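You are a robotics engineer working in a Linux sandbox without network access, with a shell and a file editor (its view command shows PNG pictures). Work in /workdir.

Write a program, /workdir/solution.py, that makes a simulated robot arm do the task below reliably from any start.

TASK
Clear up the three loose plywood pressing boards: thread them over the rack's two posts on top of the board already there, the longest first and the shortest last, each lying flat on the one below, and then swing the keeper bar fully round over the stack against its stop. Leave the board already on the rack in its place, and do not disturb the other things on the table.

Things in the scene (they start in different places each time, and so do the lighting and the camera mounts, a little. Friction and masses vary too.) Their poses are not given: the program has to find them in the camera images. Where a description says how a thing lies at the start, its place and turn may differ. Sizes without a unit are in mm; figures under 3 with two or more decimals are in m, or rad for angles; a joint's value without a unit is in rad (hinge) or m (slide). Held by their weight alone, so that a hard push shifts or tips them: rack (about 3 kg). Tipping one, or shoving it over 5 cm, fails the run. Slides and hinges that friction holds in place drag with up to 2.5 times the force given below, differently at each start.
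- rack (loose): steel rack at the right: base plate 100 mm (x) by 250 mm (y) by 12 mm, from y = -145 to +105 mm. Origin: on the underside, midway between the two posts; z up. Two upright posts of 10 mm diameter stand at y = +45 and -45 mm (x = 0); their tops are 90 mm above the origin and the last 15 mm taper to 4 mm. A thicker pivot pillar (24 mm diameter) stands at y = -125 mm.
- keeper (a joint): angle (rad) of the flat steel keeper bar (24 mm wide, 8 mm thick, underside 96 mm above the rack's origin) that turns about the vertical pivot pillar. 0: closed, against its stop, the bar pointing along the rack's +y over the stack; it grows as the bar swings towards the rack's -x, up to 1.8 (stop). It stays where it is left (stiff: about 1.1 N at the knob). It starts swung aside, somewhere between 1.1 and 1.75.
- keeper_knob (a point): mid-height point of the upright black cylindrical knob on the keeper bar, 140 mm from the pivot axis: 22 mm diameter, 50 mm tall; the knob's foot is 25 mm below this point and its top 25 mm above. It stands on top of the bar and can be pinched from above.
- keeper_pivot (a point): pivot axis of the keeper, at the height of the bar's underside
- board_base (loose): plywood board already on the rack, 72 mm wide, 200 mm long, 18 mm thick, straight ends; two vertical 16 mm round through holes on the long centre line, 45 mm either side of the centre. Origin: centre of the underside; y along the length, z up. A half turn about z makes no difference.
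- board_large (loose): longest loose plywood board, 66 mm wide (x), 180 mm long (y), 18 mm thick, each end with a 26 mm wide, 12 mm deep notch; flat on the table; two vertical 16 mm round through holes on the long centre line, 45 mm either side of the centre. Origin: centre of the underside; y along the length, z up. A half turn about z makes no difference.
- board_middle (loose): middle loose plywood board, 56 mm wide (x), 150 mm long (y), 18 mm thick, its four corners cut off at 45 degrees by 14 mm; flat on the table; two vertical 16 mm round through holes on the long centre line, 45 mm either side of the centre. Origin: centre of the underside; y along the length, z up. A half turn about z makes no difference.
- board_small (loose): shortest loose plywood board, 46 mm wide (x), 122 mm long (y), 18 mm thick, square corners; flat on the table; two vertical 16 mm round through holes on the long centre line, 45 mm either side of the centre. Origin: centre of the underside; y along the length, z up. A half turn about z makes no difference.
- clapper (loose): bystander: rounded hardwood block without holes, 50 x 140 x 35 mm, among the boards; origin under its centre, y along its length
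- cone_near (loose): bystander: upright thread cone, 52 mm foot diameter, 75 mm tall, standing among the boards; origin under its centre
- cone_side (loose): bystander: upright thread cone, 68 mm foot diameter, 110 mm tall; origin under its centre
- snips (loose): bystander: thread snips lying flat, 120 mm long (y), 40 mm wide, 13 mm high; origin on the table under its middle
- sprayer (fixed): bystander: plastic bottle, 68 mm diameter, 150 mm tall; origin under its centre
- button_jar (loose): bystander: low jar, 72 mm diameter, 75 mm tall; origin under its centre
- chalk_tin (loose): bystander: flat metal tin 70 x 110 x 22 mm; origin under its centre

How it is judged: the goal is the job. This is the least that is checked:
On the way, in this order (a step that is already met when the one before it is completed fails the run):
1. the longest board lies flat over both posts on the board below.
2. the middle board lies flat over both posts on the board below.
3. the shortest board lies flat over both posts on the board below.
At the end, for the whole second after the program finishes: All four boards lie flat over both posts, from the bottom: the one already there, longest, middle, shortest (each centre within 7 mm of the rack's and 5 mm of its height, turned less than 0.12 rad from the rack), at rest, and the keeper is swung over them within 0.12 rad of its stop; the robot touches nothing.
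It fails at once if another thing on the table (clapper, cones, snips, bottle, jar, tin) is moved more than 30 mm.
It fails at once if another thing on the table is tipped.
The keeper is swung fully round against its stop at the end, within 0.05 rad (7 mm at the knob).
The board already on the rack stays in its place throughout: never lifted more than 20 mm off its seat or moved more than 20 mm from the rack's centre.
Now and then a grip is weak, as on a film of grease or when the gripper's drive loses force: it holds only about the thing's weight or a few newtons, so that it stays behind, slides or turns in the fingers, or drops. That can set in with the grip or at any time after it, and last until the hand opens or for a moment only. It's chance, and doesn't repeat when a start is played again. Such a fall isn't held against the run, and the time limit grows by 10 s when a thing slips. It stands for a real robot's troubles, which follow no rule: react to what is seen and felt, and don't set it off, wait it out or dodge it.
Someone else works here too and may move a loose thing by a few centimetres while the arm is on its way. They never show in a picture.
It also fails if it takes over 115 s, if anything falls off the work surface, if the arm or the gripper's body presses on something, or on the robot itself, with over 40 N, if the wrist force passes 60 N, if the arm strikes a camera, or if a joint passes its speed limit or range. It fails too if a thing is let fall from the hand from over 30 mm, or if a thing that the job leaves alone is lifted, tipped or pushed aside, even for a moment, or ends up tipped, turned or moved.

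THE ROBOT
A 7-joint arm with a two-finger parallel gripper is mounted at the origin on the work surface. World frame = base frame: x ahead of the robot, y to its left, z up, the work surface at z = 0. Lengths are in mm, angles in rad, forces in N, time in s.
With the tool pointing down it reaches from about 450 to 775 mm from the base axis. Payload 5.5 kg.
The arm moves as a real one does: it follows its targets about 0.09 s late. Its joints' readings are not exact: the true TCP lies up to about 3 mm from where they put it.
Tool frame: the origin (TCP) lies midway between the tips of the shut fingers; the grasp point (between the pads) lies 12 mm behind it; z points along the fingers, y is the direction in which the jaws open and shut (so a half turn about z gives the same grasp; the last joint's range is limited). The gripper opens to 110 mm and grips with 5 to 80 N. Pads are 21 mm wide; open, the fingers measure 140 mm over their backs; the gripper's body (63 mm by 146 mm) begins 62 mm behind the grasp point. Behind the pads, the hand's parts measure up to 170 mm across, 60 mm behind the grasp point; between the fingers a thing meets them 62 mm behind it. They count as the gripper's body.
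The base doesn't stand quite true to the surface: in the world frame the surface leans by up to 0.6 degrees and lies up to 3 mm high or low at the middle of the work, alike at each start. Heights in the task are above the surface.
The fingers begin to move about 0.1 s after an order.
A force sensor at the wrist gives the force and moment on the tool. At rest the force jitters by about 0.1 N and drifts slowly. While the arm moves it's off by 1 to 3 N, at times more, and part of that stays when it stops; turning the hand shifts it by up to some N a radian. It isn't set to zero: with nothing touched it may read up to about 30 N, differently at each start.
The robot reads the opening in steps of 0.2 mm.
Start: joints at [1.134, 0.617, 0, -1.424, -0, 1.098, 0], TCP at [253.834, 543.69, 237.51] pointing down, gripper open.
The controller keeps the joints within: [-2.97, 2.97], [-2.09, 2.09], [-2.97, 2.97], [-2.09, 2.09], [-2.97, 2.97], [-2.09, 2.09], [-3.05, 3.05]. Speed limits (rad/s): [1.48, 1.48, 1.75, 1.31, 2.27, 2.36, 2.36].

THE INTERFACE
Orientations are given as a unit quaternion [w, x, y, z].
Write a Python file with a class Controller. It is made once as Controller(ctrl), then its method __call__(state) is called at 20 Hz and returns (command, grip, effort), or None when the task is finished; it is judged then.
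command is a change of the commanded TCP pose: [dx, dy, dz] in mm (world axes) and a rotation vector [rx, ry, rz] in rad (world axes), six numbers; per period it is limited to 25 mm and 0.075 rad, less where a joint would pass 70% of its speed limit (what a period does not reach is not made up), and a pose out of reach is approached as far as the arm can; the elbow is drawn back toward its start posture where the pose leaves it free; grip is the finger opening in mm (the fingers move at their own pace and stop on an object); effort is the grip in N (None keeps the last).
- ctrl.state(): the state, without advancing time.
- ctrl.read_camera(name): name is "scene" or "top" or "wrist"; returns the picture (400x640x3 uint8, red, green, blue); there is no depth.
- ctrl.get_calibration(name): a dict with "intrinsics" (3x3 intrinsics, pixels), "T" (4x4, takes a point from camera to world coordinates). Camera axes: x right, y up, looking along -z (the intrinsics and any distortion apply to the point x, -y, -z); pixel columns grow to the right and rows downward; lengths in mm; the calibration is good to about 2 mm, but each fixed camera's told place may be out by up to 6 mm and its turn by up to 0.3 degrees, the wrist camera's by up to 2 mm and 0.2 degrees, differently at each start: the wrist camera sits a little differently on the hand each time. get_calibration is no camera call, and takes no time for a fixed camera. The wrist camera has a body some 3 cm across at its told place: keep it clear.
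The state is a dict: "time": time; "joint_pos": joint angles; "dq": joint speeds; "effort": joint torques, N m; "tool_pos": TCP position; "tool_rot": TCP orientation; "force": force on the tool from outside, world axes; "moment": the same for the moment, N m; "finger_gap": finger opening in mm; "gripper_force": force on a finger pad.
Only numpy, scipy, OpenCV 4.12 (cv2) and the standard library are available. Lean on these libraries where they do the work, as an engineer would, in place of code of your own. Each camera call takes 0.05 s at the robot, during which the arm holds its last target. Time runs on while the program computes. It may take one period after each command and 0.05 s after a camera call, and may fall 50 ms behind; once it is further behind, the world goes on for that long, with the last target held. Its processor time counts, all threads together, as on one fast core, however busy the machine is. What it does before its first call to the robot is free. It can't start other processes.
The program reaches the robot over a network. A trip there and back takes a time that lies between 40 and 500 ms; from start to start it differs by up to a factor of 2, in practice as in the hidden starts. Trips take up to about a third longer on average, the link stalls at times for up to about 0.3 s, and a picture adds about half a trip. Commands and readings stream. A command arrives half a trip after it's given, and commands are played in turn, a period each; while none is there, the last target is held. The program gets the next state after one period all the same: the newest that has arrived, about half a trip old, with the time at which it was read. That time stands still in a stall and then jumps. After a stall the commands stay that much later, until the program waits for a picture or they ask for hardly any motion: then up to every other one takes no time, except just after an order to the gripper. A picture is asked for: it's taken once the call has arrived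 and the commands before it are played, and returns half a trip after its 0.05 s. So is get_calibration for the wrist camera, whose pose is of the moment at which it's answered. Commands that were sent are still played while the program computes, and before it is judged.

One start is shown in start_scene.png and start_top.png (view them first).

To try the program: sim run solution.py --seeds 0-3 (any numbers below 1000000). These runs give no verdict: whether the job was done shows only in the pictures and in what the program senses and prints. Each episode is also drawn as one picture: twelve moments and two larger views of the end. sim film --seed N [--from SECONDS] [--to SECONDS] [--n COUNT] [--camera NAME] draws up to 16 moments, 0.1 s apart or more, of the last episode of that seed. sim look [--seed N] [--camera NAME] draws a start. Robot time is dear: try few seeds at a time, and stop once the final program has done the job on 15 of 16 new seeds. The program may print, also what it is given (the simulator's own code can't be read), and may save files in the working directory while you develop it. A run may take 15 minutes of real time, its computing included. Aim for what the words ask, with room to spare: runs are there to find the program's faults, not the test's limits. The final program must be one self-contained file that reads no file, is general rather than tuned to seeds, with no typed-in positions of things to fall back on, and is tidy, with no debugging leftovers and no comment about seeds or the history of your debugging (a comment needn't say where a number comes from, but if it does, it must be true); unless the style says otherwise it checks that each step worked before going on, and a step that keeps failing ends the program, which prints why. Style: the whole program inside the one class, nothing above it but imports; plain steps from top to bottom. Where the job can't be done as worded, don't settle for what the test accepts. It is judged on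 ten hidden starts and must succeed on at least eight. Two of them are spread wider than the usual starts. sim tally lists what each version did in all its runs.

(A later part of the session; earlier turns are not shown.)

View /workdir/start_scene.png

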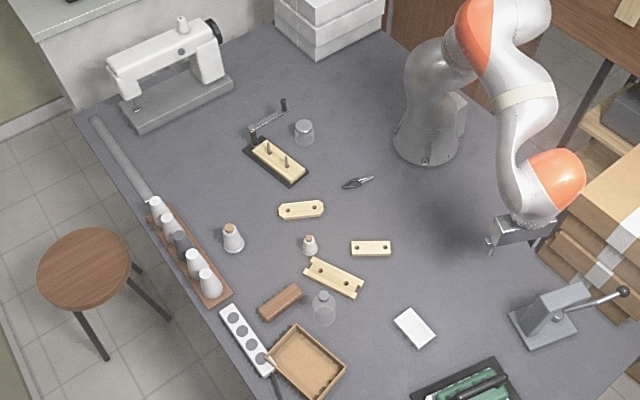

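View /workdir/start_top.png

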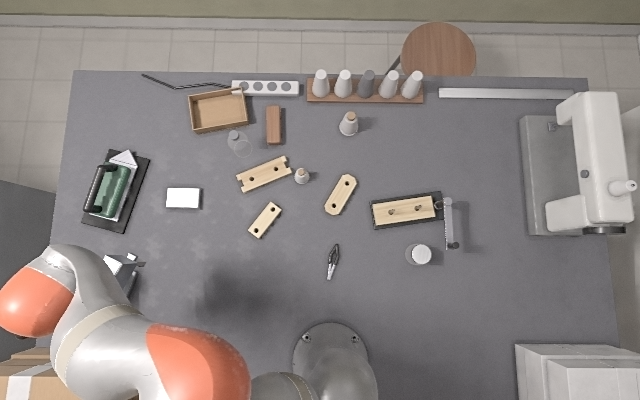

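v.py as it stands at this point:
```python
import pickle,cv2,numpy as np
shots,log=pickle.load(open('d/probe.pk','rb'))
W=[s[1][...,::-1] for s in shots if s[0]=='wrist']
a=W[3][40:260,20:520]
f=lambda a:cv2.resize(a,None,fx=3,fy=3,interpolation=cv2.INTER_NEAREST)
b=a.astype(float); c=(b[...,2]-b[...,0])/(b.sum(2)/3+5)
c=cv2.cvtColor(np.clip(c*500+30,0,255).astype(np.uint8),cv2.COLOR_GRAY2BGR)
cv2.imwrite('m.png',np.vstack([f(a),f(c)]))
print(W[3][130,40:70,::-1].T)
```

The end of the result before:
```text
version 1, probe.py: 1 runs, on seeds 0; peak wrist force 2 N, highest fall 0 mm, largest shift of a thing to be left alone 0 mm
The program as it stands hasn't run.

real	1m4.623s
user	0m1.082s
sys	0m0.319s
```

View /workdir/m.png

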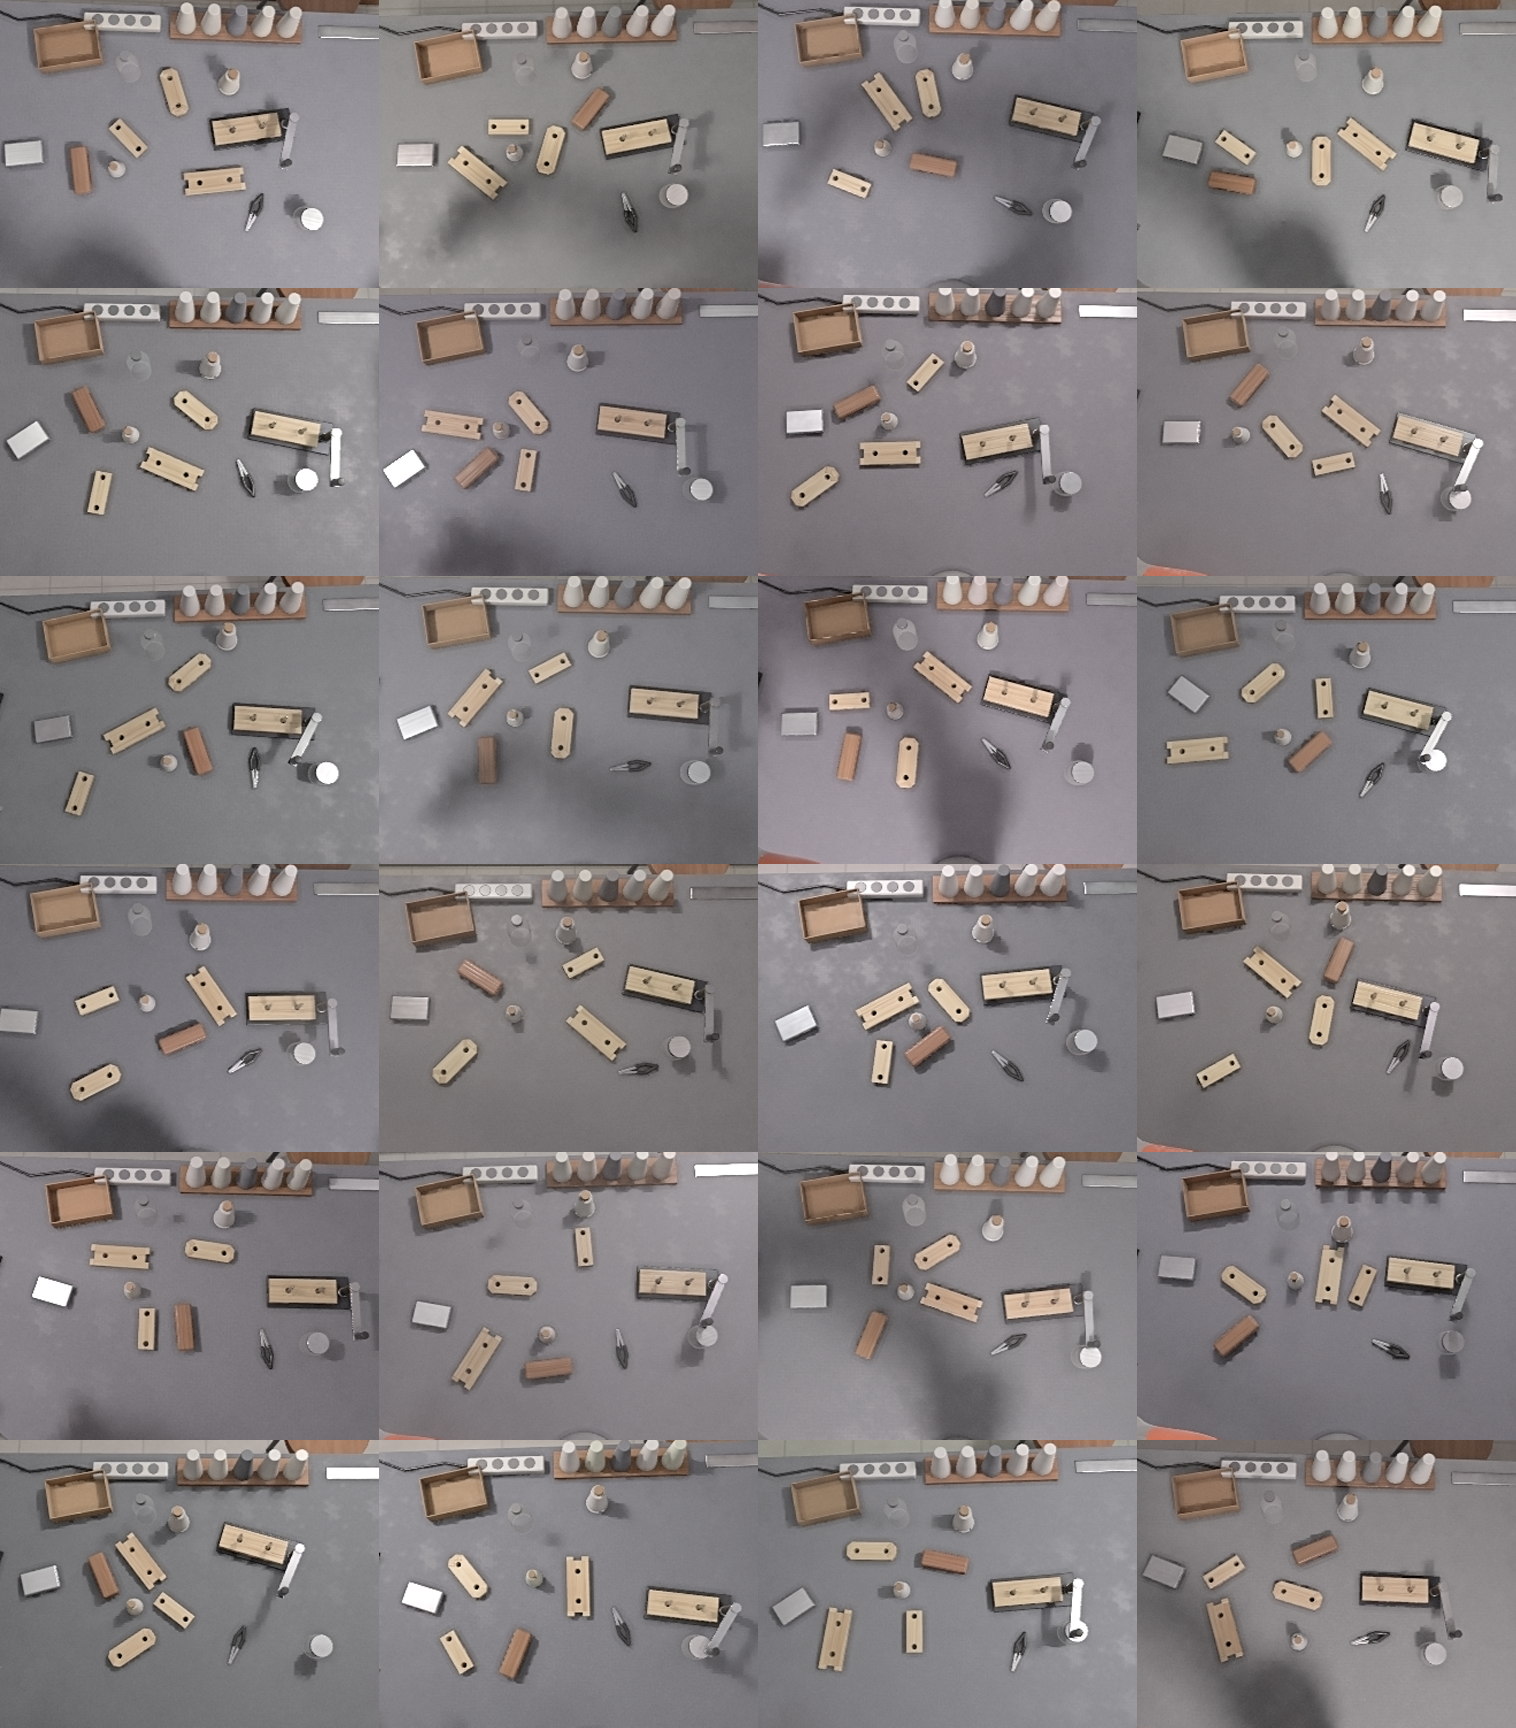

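```bash
cd /workdir; cat > solution.py <<'E'
from types import SimpleNamespace

import cv2
import numpy as np
from scipy.optimize import least_squares
from scipy.spatial.transform import Rotation


class Controller:
    """Threads three boards over the rack's posts and closes the keeper.

    A pose is [x, y, z, rx, ry, rz] (mm; turns about the fixed x, y and z axes).
    The hand's frame sits at the TCP with z up the fingers, x along the jaws' travel
    and y towards the wrist camera, so it is parallel to a board that it holds.
    The steps are generators that yield one robot command per period.
    """

    class Stop(Exception):
        """The job cannot go on."""

    class Retry(Exception):
        """This attempt at a step did not work."""

    # Boards (width, length), rack and keeper
    SIZE = {"base": (72, 200), "large": (66, 180), "middle": (56, 150), "small": (46, 122)}
    ORDER = ("large", "middle", "small")
    THICK = 18.0
    HOLE_Y, HOLE_R = 45.0, 8.0
    PLATE, POST_TOP = 12.0, 90.0
    PIVOT_Y, KNOB_ARM, KNOB_R, KNOB_FOOT, KNOB_TOP = -125.0, 140.0, 11.0, 104.0, 154.0

    # Hand
    TOOL_AXES = np.array([[0.0, -1, 0], [-1, 0, 0], [0, 0, -1]])
    PERIOD = 0.05
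    EFFORT = 18.0
    JAW_ROOM = 16.0     # opening beyond a board's width
    TIP_HEIGHT = 6.5    # fingertips above a held board's underside
    TRAVEL_Z = 175.0    # empty fingers clear everything on the table
    CARRY_Z = 128.0     # a held board clears the posts and the cones
    ATTEMPTS = 5

    def __init__(self, ctrl):
        cv2.setNumThreads(1)
        self.edges = {name: self.edge_points(name) for name in self.SIZE}
        self.templates = {name: self.make_templates(name) for name in self.SIZE}
        self.ctrl = ctrl
        self.state = ctrl.state()
        self.target = self.hand_pose()
        self.opening, self.effort = 110.0, self.EFFORT
        self.forces = [np.array(self.state["force"])]
        self.steps = self.job()

    def __call__(self, state):
        self.state = state
        self.forces = self.forces[-3:] + [np.array(state["force"])]
        try:
            return next(self.steps, None)
        except self.Stop as reason:
            self.say(f"stopped: {reason}")
            return None

    def say(self, text):
        print(f"[{self.state['time']:5.1f} s] {text}")

    # ------------------------------------------------------------------ the job

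    def job(self):
        yield from self.survey()
        for name in self.ORDER:
            yield from self.repeat(f"stacking the {name} board", self.stack, name)
        yield from self.repeat("closing the keeper", self.close_keeper)
        self.say("done")

    def repeat(self, title, step, *args):
        for _ in range(self.ATTEMPTS):
            try:
                yield from step(*args)
                self.say(f"{title}: ok")
                return
            except self.Retry as reason:
                self.say(f"{title}: {reason}")
        raise self.Stop(f"{title} failed {self.ATTEMPTS} times")

    def survey(self):
        """Learns the wrist camera's mount, and roughly where everything lies."""
        self.home = self.target.copy()
        wrist = self.ctrl.get_calibration("wrist")
        self.wrist_lens = np.array(wrist["intrinsics"])
        self.wrist_mount = np.linalg.inv(self.matrix(self.home)) @ wrist["T"]
        view = yield from self.look("top")
        self.place = {}
        for name in self.SIZE:
            self.place[name] = self.find_on_table(view, name)
        self.rack = self.rack_under(self.place["base"])
        self.keeper = 1.4

    def stack(self, name):
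        board = yield from self.approach(name)
        expected = yield from self.pick(name, board)
        held = yield from self.carry(name, expected)
        yield from self.thread(name, held)
        yield from self.check_stack(name)

    def approach(self, name):
        """Brings the open fingers just above a board, following it if it is moved."""
        self.opening = 110.0
        yield from self.travel(self.over(self.place[name], self.TRAVEL_Z))
        view = yield from self.look()
        board = self.find_board(view, name, self.place[name])
        if board is None:
            yield from self.travel(self.home)
            view = yield from self.look("top")
            self.place[name] = self.find_on_table(view, name)
            raise self.Retry("it was not where expected")
        board = self.place[name] = self.facing(board)
        self.along = self.clear_grasp(view, name, board)
        self.opening = self.SIZE[name][0] + 40.0
        yield from self.move(self.over(self.compose(board, [0, self.along, 0]), 135), 250)
        yield from self.move(self.compose(board, [0, self.along, 50]), 200)
        view = yield from self.look()
        near = self.find_board(view, name, board)
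        if near is None:
            raise self.Retry("it was lost from sight")
        near = self.place[name] = self.facing(near)
        if np.linalg.norm(near[:2] - board[:2]) > 10 or abs(near[5] - board[5]) > 0.15:
            raise self.Retry("it has been moved")
        return near

    def pick(self, name, board):
        """Grips a board and lifts it; returns its pose in the hand."""
        width = self.SIZE[name][0]
        self.opening = width + self.JAW_ROOM
        yield from self.move(self.compose(board, [0, self.along, 27]), 100)
        yield from self.wait_for_fingers()
        grasp = self.compose(board, [0, self.along, self.TIP_HEIGHT])
        if (yield from self.feel(grasp, 30, 7)):
            raise self.Retry("the fingers met something on the way down")
        self.opening, self.effort = width - 20.0, self.EFFORT
        yield from self.wait_for_fingers()
        if not self.holding(name):
            yield from self.release(name)
            raise self.Retry("the grip missed")
        yield from self.move_holding(name, self.over(grasp, self.CARRY_Z), 160)
        return np.array([0, -self.along, -self.TIP_HEIGHT, 0, 0, 0])

    def carry(self, name, expected):
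        """Takes the board beside the rack and measures both in one picture."""
        station = self.over(self.compose(self.rack, [-90, 55, 0]), self.CARRY_Z)
        yield from self.move_holding(name, station, 260, arc=True)
        view = yield from self.look()
        if not self.holding(name):
            yield from self.dropped(name)
        seen, quality = self.fit(view, name, self.compose(view.hand, expected),
                                 (10, 10, 10, 0.2, 0.005, 0.02), (24, 10, 5, 3))
        held = self.relative(view.hand, seen)
        self.say(f"held {np.round(held, 3)} q {quality:.2f}")
        if quality < 0.5:
            raise self.Stop("held board not seen")
        self.hide_box(view, seen, *self.SIZE[name], 0, self.THICK)
        if not self.measure_rack(view):
            raise self.Stop("rack not seen")
        return held

    def thread(self, name, held):
        """Lowers the board over the posts until it rests on the one below, and lets go."""
        seat = self.seat_height(name)
        hand_at = lambda z: self.compose(self.compose(self.rack, [0, 0, z]), self.relative(held, np.zeros(6)))
        yield from self.move_holding(name, hand_at(self.POST_TOP + 20), 160)
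        yield from self.move_holding(name, hand_at(self.POST_TOP + 6), 60)
        blocked = yield from self.feel(hand_at(self.POST_TOP - 18), 22, 6)
        if not blocked and seat + 5 < self.POST_TOP - 18:
            blocked = yield from self.feel(hand_at(seat + 5), 40, 8)
        if blocked:
            raise self.Stop("blocked")
        touched = yield from self.feel(hand_at(seat - 4), 6, 3)
        self.say(f"touch {touched} {self.target[2] - hand_at(seat)[2]:.2f}")
        yield from self.release(name)

    def check_stack(self, name):
        self.opening = 110.0
        yield from self.move(self.over(self.target, self.TRAVEL_Z), 200)
        view = yield from self.look()
        self.measure_rack(view)

    def close_keeper(self):
        """Takes the knob between the pads and leads it round to the stop."""
        self.opening = 110.0
        yield from self.travel(self.at_knob(self.keeper, self.KNOB_TOP + 45))
        view = yield from self.look()
        self.keeper = self.find_keeper(view)
        self.opening = 50.0
        yield from self.move(self.at_knob(self.keeper, self.KNOB_TOP + 10), 150)
        height = self.KNOB_FOOT + 18
        if (yield from self.feel(self.at_knob(self.keeper, height), 50, 7)):
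            raise self.Retry("the fingers met the knob")
        self.opening = 2 * self.KNOB_R + 3
        yield from self.wait_for_fingers()
        start = self.keeper
        for share in self.ease(1.5 * abs(start) / 0.7):
            yield self.command(self.at_knob(start + (0.03 - start) * share, height))
        touched = yield from self.feel(self.at_knob(-0.06, height), 5, 4.5)
        self.say(f"stop {touched} {self.relative(self.rack, self.target)}")
        self.opening = 60.0
        yield from self.wait_for_fingers()
        yield from self.move(self.at_knob(0, self.KNOB_TOP + 45), 150)
        view = yield from self.look()
        self.measure_rack(view)
        self.keeper = self.find_keeper(view)
        if abs(self.keeper) > 0.03:
            raise self.Retry(f"it stands at {self.keeper:.2f} rad")

    def holding(self, name):
        return abs(self.state["finger_gap"] - self.SIZE[name][0]) < 4

    def move_holding(self, name, goal, speed, arc=False):
        for command in self.move(goal, speed, arc):
            if not self.holding(name):
                yield from self.dropped(name)
            yield command

    def dropped(self, name):
        self.place[name] = self.over(self.hand_pose(), 0)
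        yield from self.hold(6)
        raise self.Retry("it slipped from the fingers")

    def release(self, name):
        self.opening = self.SIZE[name][0] + self.JAW_ROOM
        yield from self.wait_for_fingers()

    def seat_height(self, name):
        return self.PLATE + self.THICK * (1 + self.ORDER.index(name))

    def at_knob(self, angle, height):
        """Hand pose on the knob's axis, jaws along its path, camera towards the pivot."""
        x, y = -self.KNOB_ARM * np.sin(angle), self.PIVOT_Y + self.KNOB_ARM * np.cos(angle)
        return self.compose(self.rack, [x, y, height, 0, 0, angle - np.pi])

    # ------------------------------------------------------------------ motion

    def command(self, pose):
        turn = Rotation.from_euler("xyz", pose[3:]) * Rotation.from_euler("xyz", self.target[3:]).inv()
        change = np.r_[pose[:3] - self.target[:3], turn.as_rotvec()]
        self.target = np.array(pose, float)
        return change, self.opening, self.effort

    def hold(self, periods):
        for _ in range(periods):
            yield self.command(self.target)

    def ease(self, duration):
        x = np.linspace(0, 1, max(3, int(np.ceil(duration / self.PERIOD))) + 1)[1:]
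        return x * x * (3 - 2 * x)

    def move(self, goal, speed, arc=False):
        """Moves smoothly, in a straight line or in an arc about the base."""
        start, goal = self.unwound(self.target), self.unwound(goal)
        length = np.linalg.norm(goal[:3] - start[:3])
        turn = np.linalg.norm(goal[3:] - start[3:])
        a, b = complex(*start[:2]), complex(*goal[:2])
        for share in self.ease(max(1.5 * length / speed, 1.5 * turn / 1.2, np.sqrt(6 * length / 1200))):
            pose = start + (goal - start) * share
            if arc:
                point = a * (b / a) ** share
                pose[:2] = point.real, point.imag
            yield self.command(pose)

    def travel(self, goal):
        """Moves the empty hand at a safe height."""
        if self.target[2] < self.TRAVEL_Z - 10:
            yield from self.move(self.over(self.target, self.TRAVEL_Z), 200)
        yield from self.move(goal, 350, arc=True)

    def feel(self, goal, speed, limit):
        """Moves straight until the force changes by limit; True if it did.

        The readings come late, so on contact the arm returns to where it was felt.
        """
        yield from self.settle()
        rest = np.mean(self.forces, axis=0)
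        start, goal = self.unwound(self.target), self.unwound(goal)
        count = int(np.ceil(np.linalg.norm(goal[:3] - start[:3]) / (speed * self.PERIOD)))
        for i in range(1, count + 40):
            yield self.command(start + (goal - start) * min(1.0, i / count))
            if np.linalg.norm(self.forces[-1] - rest) > limit:
                yield from self.move(np.r_[self.state["tool_pos"], self.target[3:]], 100)
                return True
            if i >= count and self.arrived():
                break
        return False

    def arrived(self):
        return np.linalg.norm(self.state["tool_pos"] - self.target[:3]) < 0.4

    def settle(self):
        for _ in range(25):
            if self.arrived():
                return
            yield from self.hold(1)

    def wait_for_fingers(self):
        """Waits until the fingers are at their opening or have stopped on something."""
        gaps = []
        for _ in range(50):
            gaps.append(self.state["finger_gap"])
            pressing = self.opening < gaps[-1] and self.state["gripper_force"] > 0.6 * self.effort
            if abs(gaps[-1] - self.opening) < 1.5 or (pressing and len(gaps) > 3 and np.ptp(gaps[-3:]) < 0.3):
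                return
            yield from self.hold(1)

    # ------------------------------------------------------------------ poses

    def hand_pose(self):
        tool = Rotation.from_quat(self.state["tool_rot"], scalar_first=True).as_matrix()
        return np.r_[self.state["tool_pos"], Rotation.from_matrix(tool @ self.TOOL_AXES.T).as_euler("xyz")]

    @staticmethod
    def matrix(pose):
        m = np.eye(4)
        m[:3, 3] = pose[:3]
        if len(pose) > 3:
            m[:3, :3] = Rotation.from_euler("xyz", pose[3:]).as_matrix()
        return m

    @staticmethod
    def pose_of(m):
        return np.r_[m[:3, 3], Rotation.from_matrix(m[:3, :3]).as_euler("xyz")]

    def compose(self, frame, local):
        return self.pose_of(self.matrix(frame) @ self.matrix(local))

    def relative(self, frame, pose):
        return self.pose_of(np.linalg.inv(self.matrix(frame)) @ self.matrix(pose))

    def transform(self, pose, points):
        m = self.matrix(pose)
        return points @ m[:3, :3].T + m[:3, 3]

    @staticmethod
    def over(pose, z):
        return np.array([pose[0], pose[1], z, 0, 0, pose[5]])

    @staticmethod
    def last_joint(pose):
        """The last joint's angle, near enough, with the hand at this pose."""
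        return (np.arctan2(pose[1], pose[0]) - pose[5] + np.pi / 2) % (2 * np.pi) - np.pi

    def unwound(self, pose):
        """The same pose, with its turn about z counted within the last joint's range."""
        return np.r_[pose[:5], np.arctan2(pose[1], pose[0]) - np.pi / 2 - self.last_joint(pose)]

    def facing(self, board):
        """Of a board's two equivalent poses, the one that the hand turns to more easily."""
        now = self.unwound(self.target)[5]
        options = [self.unwound(board), self.unwound(self.compose(board, [0, 0, 0, 0, 0, np.pi]))]
        return min(options, key=lambda p: abs(p[5] - now) + 10 * (abs(self.last_joint(p)) > 2.7))

    def rack_under(self, base):
        if np.cos(base[5]) < 0:
            base = self.compose(base, [0, 0, 0, 0, 0, np.pi])
        return self.compose(base, [0, 0, -self.PLATE])

    # ------------------------------------------------------------------ pictures

    def look(self, camera="wrist"):
        """Takes a picture with the arm at rest."""
        for _ in range(4):
            yield from self.hold(4)
            image = self.ctrl.read_camera(camera)
            self.state = self.ctrl.state()
            if np.abs(self.state["dq"]).max() < 0.02:
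                break
        hand = self.hand_pose()
        self.target = hand.copy()
        if camera == "wrist":
            view = self.make_view(image, self.wrist_lens, self.matrix(hand) @ self.wrist_mount)
            self.hide_hand(view, hand, self.state["finger_gap"])
        else:
            calibration = self.ctrl.get_calibration(camera)
            view = self.make_view(image, calibration["intrinsics"], calibration["T"])
        view.hand = hand
        return view

    @staticmethod
    def make_view(image, lens, camera_pose):
        rgb = image.astype(np.float32)
        sample = rgb[::8, ::8].reshape(-1, 3) + 1
        grey = sample[np.ptp(sample, axis=1) < 0.12 * sample.mean(1)]
        tint = np.median(grey / grey.mean(1, keepdims=True), axis=0)
        red, green, blue = cv2.split(rgb / tint.astype(np.float32))
        light, warm = (red + green + blue) / 3, red - blue
        camera_pose = np.array(camera_pose)
        return SimpleNamespace(
            light=light, warm=warm, saturation=warm / (light + 10), eye=camera_pose[:3, 3],
            projection=np.array(lens) @ np.diag([1, -1, -1]) @ np.linalg.inv(camera_pose)[:3],
            visible=np.ones(light.shape, np.float32))

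    @staticmethod
    def project(view, points):
        h = points @ view.projection[:, :3].T + view.projection[:, 3]
        return h[..., :2] / h[..., 2:]

    @staticmethod
    def sample(image, pixels):
        grid = pixels.reshape(len(pixels), -1, 2).astype(np.float32)
        return cv2.remap(image, grid, None, cv2.INTER_LINEAR).reshape(pixels.shape[:-1])

    def hide_box(self, view, pose, width, length, bottom, top):
        corners = np.array([[x * width / 2, y * length / 2, z]
                            for x in (-1, 1) for y in (-1, 1) for z in (bottom, top)])
        hull = cv2.convexHull(self.project(view, self.transform(pose, corners)).astype(np.int32))
        cv2.fillConvexPoly(view.visible, hull, 0)
        cv2.polylines(view.visible, [hull], True, 0, 9)

    def hide_hand(self, view, hand, gap):
        for side in (-1, 1):
            self.hide_box(view, self.compose(hand, [side * (gap / 2 + 7.5), 0, 0]), 16, 22, 0, 74)
        self.hide_box(view, hand, 170, 44, 72, 74)

    # ------------------------------------------------------------------ boards in pictures

    CELL = 2.5                              # mm per cell of the rectified pictures
    TURNS = np.radians(np.arange(0, 180, 4))

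    def outline(self, name):
        """A board's corners, anticlockwise."""
        x, y = np.array(self.SIZE[name]) / 2
        end = {"large": [(x, y), (13, y), (13, y - 12), (-13, y - 12), (-13, y), (-x, y)],
               "middle": [(x, y - 14), (x - 14, y), (14 - x, y), (-x, y - 14)]}.get(name, [(x, y), (-x, y)])
        return np.vstack([end, np.negative(end)])

    def edge_points(self, name):
        """Points on the top face's outline and hole rims, with normals out of the wood."""
        points, normals = [], []
        corners = self.outline(name)
        for a, b in zip(corners, np.roll(corners, -1, axis=0)):
            length = np.linalg.norm(b - a)
            along = (b - a) / length
            for s in np.linspace(4, length - 4, max(2, int(length / 4))):
                points.append(a + along * s)
                normals.append([along[1], -along[0]])
        outer = len(points)
        for y in (-self.HOLE_Y, self.HOLE_Y):
            for angle in np.linspace(0, 2 * np.pi, 16, endpoint=False):
                radial = np.array([np.cos(angle), np.sin(angle)])
                points.append([0, y] + self.HOLE_R * radial)
                normals.append(-radial)
        count = len(points)
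        return (np.c_[points, np.full(count, self.THICK)], np.c_[normals, np.zeros(count)],
                np.arange(count) >= outer)

    def make_templates(self, name):
        """Weights, one picture per turn: wood inside the outline, none around it or in the holes."""
        half = int(np.hypot(*self.SIZE[name]) / 2 + 10)
        shape = np.zeros((2 * half + 1,) * 2, np.uint8)
        holes = shape.copy()
        cv2.fillPoly(shape, [np.round(self.outline(name) + half).astype(np.int32)], 1)
        for y in (-self.HOLE_Y, self.HOLE_Y):
            cv2.circle(holes, (half, int(half + y)), 5, 1, -1)
        disc = cv2.getStructuringElement(cv2.MORPH_ELLIPSE, (15, 15))
        parts = ((0.6, shape), (0.4, shape - cv2.erode(shape, disc)),
                 (-1.0, cv2.dilate(shape, disc) - shape), (-0.3, holes))
        weights = sum(w * part / part.sum() for w, part in parts).astype(np.float32)
        weights = cv2.GaussianBlur(weights, (0, 0), 1.2) * self.CELL ** 2
        cells = int(half / self.CELL)
        templates = []
        for turn in self.TURNS:
            warp = cv2.getRotationMatrix2D((half, half), -np.degrees(turn), 1 / self.CELL)
            warp[:, 2] += cells - half
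            templates.append(cv2.warpAffine(weights, warp, (2 * cells + 1,) * 2))
        return templates

    def search(self, view, name, low, high, z):
        """Best match for a flat board, underside at z, centre between two corners: (pose, score)."""
        margin = self.templates[name][0].shape[0] // 2 * self.CELL
        xs, ys = (np.arange(a - margin, b + margin, self.CELL) for a, b in zip(low, high))
        pixels = self.project(view, np.dstack([*np.meshgrid(xs, ys), np.full((len(ys), len(xs)), z + self.THICK)]))
        light = self.sample(view.light, pixels)
        wood = np.clip((self.sample(view.saturation, pixels) - 0.05) / 0.08, 0, 1)
        brightest = cv2.dilate(cv2.blur(light * wood, (3, 3)), np.ones((9, 9)))
        wood *= np.clip((light / (brightest + 1) - 0.55) / 0.25, 0, 1)
        wood = np.where(self.sample(view.visible, pixels) > 0.5, wood, 0.4).astype(np.float32)
        peaks = [cv2.minMaxLoc(cv2.matchTemplate(wood, t, cv2.TM_CCORR)) for t in self.templates[name]]
        best = int(np.argmax([peak[1] for peak in peaks]))
        _, score, _, (column, row) = peaks[best]
        return np.array([xs[column] + margin, ys[row] + margin, z, 0, 0, self.TURNS[best]]), score

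    def fit(self, view, name, guess, spread, spans):
        """Pulls a board's model onto the picture's edges: (pose, share of its edges matched).

        The outline is found by colour, at the lower edge where a side faces the camera;
        the holes by brightness. spread says how far each coordinate may be from the guess.
        """
        top, normals, hole = self.edges[name]
        step, quality = np.zeros(6), 0.0
        origin = self.matrix(guess)

        def to_world(step, points):
            m = origin @ self.matrix(step)
            return points @ m[:3, :3].T + m[:3, 3]

        for span in spans:
            world = to_world(step, top)
            outward = to_world(step, top + normals) - world
            points = top.copy()
            points[~hole & (np.sum(outward * (view.eye - world), axis=1) > 0), 2] = 0
            pixels = self.project(view, to_world(step, points))
            tangent = self.project(view, to_world(step, points + np.cross([0, 0, 1], normals))) - pixels
            across = tangent[:, ::-1] * [-1, 1] / np.linalg.norm(tangent, axis=1, keepdims=True)
            offsets = np.arange(-span - 1, span + 1.1, 0.5)
            line = pixels[:, None] + across[:, None] * offsets[:, None]
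            shown = self.sample(view.visible, line).min(axis=1) > 0.99
            profile = np.where(hole[:, None], 0.3 * self.sample(view.light, line), self.sample(view.warm, line))
            fall = profile[:, :-4] - profile[:, 4:]
            peak = fall.argmax(axis=1)
            strength = fall.max(axis=1)
            weight = np.clip(fall - 0.6 * strength[:, None], 0, None) * (abs(np.arange(fall.shape[1]) - peak[:, None]) < 5)
            found = weight @ offsets[2:-2] / (weight.sum(axis=1) + 1e-6)
            use = shown & (strength > 5)
            if use.sum() < 20:
                return guess, 0.0
            edge = pixels + across * found[:, None]

            def misses(step):
                return np.sum((self.project(view, to_world(step, points[use])) - edge[use]) * across[use], axis=1)

            step = least_squares(lambda s: np.r_[misses(s), s / spread], step, loss="cauchy",
                                 f_scale=span / 4, x_scale=[1, 1, 1, 0.01, 0.01, 0.01], max_nfev=8).x
            quality = np.sum(abs(misses(step)) < 1.5) / max(shown.sum(), 0.4 * len(top))
        return self.compose(guess, step), quality

    def find_on_table(self, view, name):
        """Rough pose of a board anywhere within the arm's reach."""
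        pose, score = self.search(view, name, (250, -500), (790, 600), self.PLATE * (name == "base"))
        self.say(f"{name} {np.round(pose, 2)} {score:.2f}")
        if score < 0.4:
            raise self.Stop(f"the {name} board is not to be seen")
        return self.facing(pose)

    def find_board(self, view, name, guess):
        """Exact pose of a loose board near the guess, or None."""
        for z in (0, 20, 45):
            rough, score = self.search(view, name, guess[:2] - 110, guess[:2] + 110, z)
            pose, quality = self.fit(view, name, rough, (10, 10, 15, 0.1, 0.05, 0.1), (10, 6, 3))
            self.say(f"{name} {np.round(pose, 3)} {score:.2f} {quality:.2f}")
            if score > 0.45 and quality > 0.65:
                if np.hypot(*pose[3:5]) < 0.05:
                    pose, _ = self.fit(view, name, self.over(pose, pose[2]), (5, 5, 5, 1e-3, 1e-3, 0.1), (3,))
                return pose
        return None

    def clear_grasp(self, view, name, board):
        """Place along the board, nearest its middle, with bare table for both fingers."""
        inner = (self.SIZE[name][0] + self.JAW_ROOM) / 2
        spots = np.array([[side * x, y, z] for side in (-1, 1) for x in np.linspace(inner, inner + 17, 6)
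                          for y in np.linspace(-13, 13, 7) for z in (5, self.THICK)])

        def cost(along):
            pixels = self.project(view, self.transform(board, spots + [0, along, 0]))
            taken = (self.sample(view.saturation, pixels) > 0.12) * self.sample(view.visible, pixels)
            return taken.mean() + abs(along) / 1000

        return min((0, -12, 12, -24, 24, -36, 36), key=cost)

    def measure_rack(self, view):
        """Updates the rack's pose from its bottom board; False if that is not in sight."""
        guess = self.compose(self.rack, [0, 0, self.PLATE])
        rough, score = self.search(view, "base", guess[:2] - 70, guess[:2] + 70, guess[2])
        pose, quality = self.fit(view, "base", rough, (10, 10, 5, 1e-3, 1e-3, 0.1), (10, 6, 3))
        self.say(f"rack {np.round(self.rack_under(pose), 3)} {score:.2f} {quality:.2f}")
        if quality < 0.5:
            return False
        self.rack = self.rack_under(pose)
        return True

    def find_keeper(self, view):
        """The keeper's angle: where the knob's silhouette is darkest against its surroundings."""
        angles = np.arange(-0.1, 1.9, 0.004)
        axes = self.transform(self.rack, np.c_[-self.KNOB_ARM * np.sin(angles),
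                                               self.PIVOT_Y + self.KNOB_ARM * np.cos(angles), 0 * angles])
        away = (axes - view.eye) * [1, 1, 0]
        away /= np.linalg.norm(away, axis=1, keepdims=True)
        side = np.cross([0, 0, 1], away)
        rim = [(np.cos(a), np.sin(a), self.KNOB_TOP) for a in np.linspace(-np.pi / 2, np.pi / 2, 13)]
        rim += [(0, s, z) for s in (-1, 1) for z in np.linspace(self.KNOB_FOOT + 4, self.KNOB_TOP, 10)]
        rim = np.array(rim)

        def brightness(radius):
            points = axes[:, None] + radius * (away[:, None] * rim[:, :1] + side[:, None] * rim[:, 1:2])
            pixels = self.project(view, points + rim[:, 2:] * [0, 0, 1])
            return np.log(self.sample(view.light, pixels) + 20), self.sample(view.visible, pixels)

        score = 0
        for band in (1.0, 2.0, 3.5):
            (inside, shown_in), (outside, shown_out) = brightness(self.KNOB_R - band), brightness(self.KNOB_R + band)
            score += np.mean(np.clip(outside - inside, -0.5, 0.5) * shown_in * shown_out, axis=1) / 3
        self.say(f"keeper {angles[score.argmax()]:.3f} {score.max():.2f}")
        return angles[score.argmax()]
E
cat > off.py <<'E'
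import pickle,cv2,numpy as np,time,importlib
from solution import Controller as C
np.set_printoptions(precision=3,suppress=True,linewidth=150)
class Fake:
    def __init__(s,st): s.st=st
    def state(s): return s.st
def draw(c,img,view,name,pose,col=(0,0,255),k=1):
    p=c.project(view,c.transform(pose,c.edges[name][0]))
    for u in p: cv2.circle(img,tuple(np.round(((u+.5)*k-.5)*16).astype(int)),12,col,-1,cv2.LINE_AA,4)
E
cat > t1.py <<'E'
from off import *
shots,log=pickle.load(open('d/probe.pk','rb'))
c=C(Fake(shots[0][3])); print(c.target)
cal=shots[0][2]
ims=[]
for s in range(32):
    im=cv2.imread(f'looks/top_{s}.png'); t=time.time()
    v=c.make_view(im[...,::-1],cal['intrinsics'],cal['T']); out=[]
    for n,col in zip(c.SIZE,[(255,0,0),(0,0,255),(0,255,0),(255,0,255)]):
        p,sc=c.search(v,n,(250,-500),(790,600),12*(n=='base')); out.append((n,round(sc,2),round(np.hypot(*p[:2])))); draw(c,im,v,n,p,col)
    print(s,out,round(time.time()-t,2)); ims.append(im[90:300,170:480])
cv2.imwrite('m.png',np.vstack([np.hstack(ims[i:i+4]) for i in range(0,32,4)]))
W=[]
for n,im,cal,st in shots:
    if n!='wrist': continue
    c.state=st; v=c.make_view(im,cal['intrinsics'],cal['T']); c.hide_hand(v,c.hand_pose(),st['finger_gap'])
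    o=im[...,::-1].copy(); o[v.visible<.5,1]//=2
    t=time.time()
    c.rack=np.array([620,-140,0,0,0,-.3])
    if c.measure_rack(v): draw(c,o,v,'base',c.compose(c.rack,[0,0,12])); c.find_keeper(v)
    p=c.find_board(v,'large',np.array([570,50.,0]))
    if p is not None: draw(c,o,v,'large',p)
    print(time.time()-t); W.append(o)
cv2.imwrite('m2.png',np.vstack([np.hstack(W[i:i+2]) for i in (0,2,4)]))
E
python3 t1.py
```

View /workdir/m.png

View /workdir/m2.png

```text
[253.818 543.687 237.519   0.002  -0.     -0.437]
0 [('base', 0.77, 626), ('large', 0.78, 562), ('middle', 0.69, 725), ('small', 0.67, 493)] 0.6
1 [('base', 0.81, 547), ('large', 0.7, 526), ('middle', 0.78, 609), ('small', 0.76, 443)] 0.37
2 [('base', 0.78, 686), ('large', 0.75, 506), ('middle', 0.78, 632), ('small', 0.76, 685)] 0.4
3 [('base', 0.77, 619), ('large', 0.77, 491), ('middle', 0.72, 507), ('small', 0.62, 694)] 0.38
4 [('base', 0.78, 583), ('large', 0.74, 658), ('middle', 0.76, 603), ('small', 0.74, 443)] 0.36
5 [('base', 0.81, 685), ('large', 0.71, 688), ('middle', 0.69, 710), ('small', 0.79, 466)] 0.36
6 [('base', 0.69, 606), ('large', 0.52, 680), ('middle', 0.68, 445), ('small', 0.65, 623)] 0.35
7 [('base', 0.84, 710), ('large', 0.69, 656), ('middle', 0.78, 425), ('small', 0.75, 483)] 0.37
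8 [('base', 0.76, 611), ('large', 0.7, 440), ('middle', 0.61, 716), ('small', 0.58, 607)] 0.36
9 [('base', 0.77, 597), ('large', 0.75, 553), ('middle', 0.76, 541), ('small', 0.72, 639)] 0.36
10 [('base', 0.75, 686), ('large', 0.77, 716), ('middle', 0.77, 715), ('small', 0.77, 537)] 0.36
11 [('base', 0.82, 638), ('large', 0.68, 559), ('middle', 0.67, 501), ('small', 0.75, 618)] 0.37
12 [('base', 0.8, 614), ('large', 0.8, 446), ('middle', 0.78, 618), ('small', 0.76, 471)] 0.36
13 [('base', 0.8, 601), ('large', 0.63, 685), ('middle', 0.69, 627), ('small', 0.7, 463)] 0.36
14 [('base', 0.79, 534), ('large', 0.76, 527), ('middle', 0.77, 571), ('small', 0.71, 745)] 0.4
15 [('base', 0.73, 603), ('large', 0.74, 587), ('middle', 0.75, 562), ('small', 0.74, 458)] 0.36
16 [('base', 0.78, 586), ('large', 0.79, 553), ('middle', 0.78, 700), ('small', 0.76, 483)] 0.36
17 [('base', 0.74, 653), ('large', 0.69, 694), ('middle', 0.75, 514), ('small', 0.71, 717)] 0.5
18 [('base', 0.77, 646), ('large', 0.82, 686), ('middle', 0.7, 449), ('small', 0.72, 689)] 0.55
19 [('base', 0.8, 608), ('large', 0.74, 616), ('middle', 0.67, 701), ('small', 0.72, 621)] 0.35
20 [('base', 0.74, 602), ('large', 0.8, 589), ('middle', 0.8, 448), ('small', 0.73, 650)] 0.37
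21 [('base', 0.77, 666), ('large', 0.7, 481), ('middle', 0.72, 534), ('small', 0.74, 693)] 0.38
22 [('base', 0.76, 646), ('large', 0.78, 596), ('middle', 0.75, 575), ('small', 0.79, 449)] 0.38
23 [('base', 0.76, 591), ('large', 0.78, 691), ('middle', 0.79, 516), ('small', 0.78, 501)] 0.37
24 [('base', 0.79, 643), ('large', 0.72, 715), ('middle', 0.74, 694), ('small', 0.76, 480)] 0.36
25 [('base', 0.77, 654), ('large', 0.66, 472), ('middle', 0.74, 618), ('small', 0.72, 705)] 0.37
26 [('base', 0.74, 579), ('large', 0.78, 533), ('middle', 0.74, 690), ('small', 0.75, 688)] 0.36
27 [('base', 0.81, 669), ('large', 0.71, 618), ('middle', 0.73, 648), ('small', 0.68, 591)] 0.45
28 [('base', 0.79, 691), ('large', 0.77, 645), ('middle', 0.81, 413), ('small', 0.78, 478)] 0.43
29 [('base', 0.72, 571), ('large', 0.72, 545), ('middle', 0.78, 664), ('small', 0.78, 499)] 0.48
30 [('base', 0.79, 566), ('large', 0.64, 526), ('middle', 0.69, 702), ('small', 0.74, 428)] 0.62
31 [('base', 0.71, 559), ('large', 0.67, 529), ('middle', 0.74, 529), ('small', 0.72, 677)] 0.6
[  1.2 s] rack [570. -80.  -0.   0.   0.   0.] -0.11 0.00
[  1.2 s] large [530.     57.5     0.      0.      0.      3.072] 0.08 0.00
[  1.2 s] large [517.5    87.5    20.      0.      0.      3.072] 0.10 0.00
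[  1.2 s] large [510.    122.5    45.      0.      0.      0.209] 0.09 0.00
0.14264559745788574
[  4.4 s] rack [ 598.517 -164.972   -0.551    0.      -0.      -0.295] 0.71 0.94
[  4.4 s] keeper 1.428 0.27
[  4.4 s] large [551.523  45.879   0.432   0.016   0.02    1.688] 0.77 0.96
0.16789507865905762
[  7.5 s] rack [ 599.909 -164.055    1.166    0.      -0.      -0.294] 0.73 0.97
[  7.5 s] keeper 1.460 0.22
[  7.5 s] large [552.986  47.863   1.208   0.01    0.006   1.696] 0.80 0.99
0.1680774688720703
[  9.7 s] rack [ 600.138 -164.012    0.508    0.      -0.      -0.294] 0.76 0.95
[  9.7 s] keeper 0.012 0.05
[  9.7 s] large [553.292  48.309   0.506   0.004   0.      1.694] 0.68 0.99
0.18036413192749023
[ 12.8 s] rack [ 602.295 -164.584    0.87     0.      -0.      -0.295] 0.80 0.96
[ 12.8 s] keeper 0.272 0.12
[ 12.8 s] large [605.    -60.      0.      0.      0.      1.396] 0.04 0.00
[ 12.8 s] large [602.5   -60.     20.      0.      0.      1.396] 0.03 0.00
[ 12.8 s] large [632.387 -61.499  37.955  -0.008   0.      2.848] 0.05 0.34
0.2122056484222412
[ 18.8 s] rack [ 600.887 -162.197    0.948    0.       0.      -0.294] 0.72 0.96
[ 18.8 s] keeper 1.464 0.27
[ 18.8 s] large [607.5   -60.      0.      0.      0.      1.606] 0.05 0.00
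[ 18.8 s] large [669.414 -71.554  33.872   0.053   0.244   1.697] 0.04 0.20
[ 18.8 s] large [668.222 -69.745  47.71    0.081  -0.2     1.71 ] 0.04 0.14
0.1929337978363037
```

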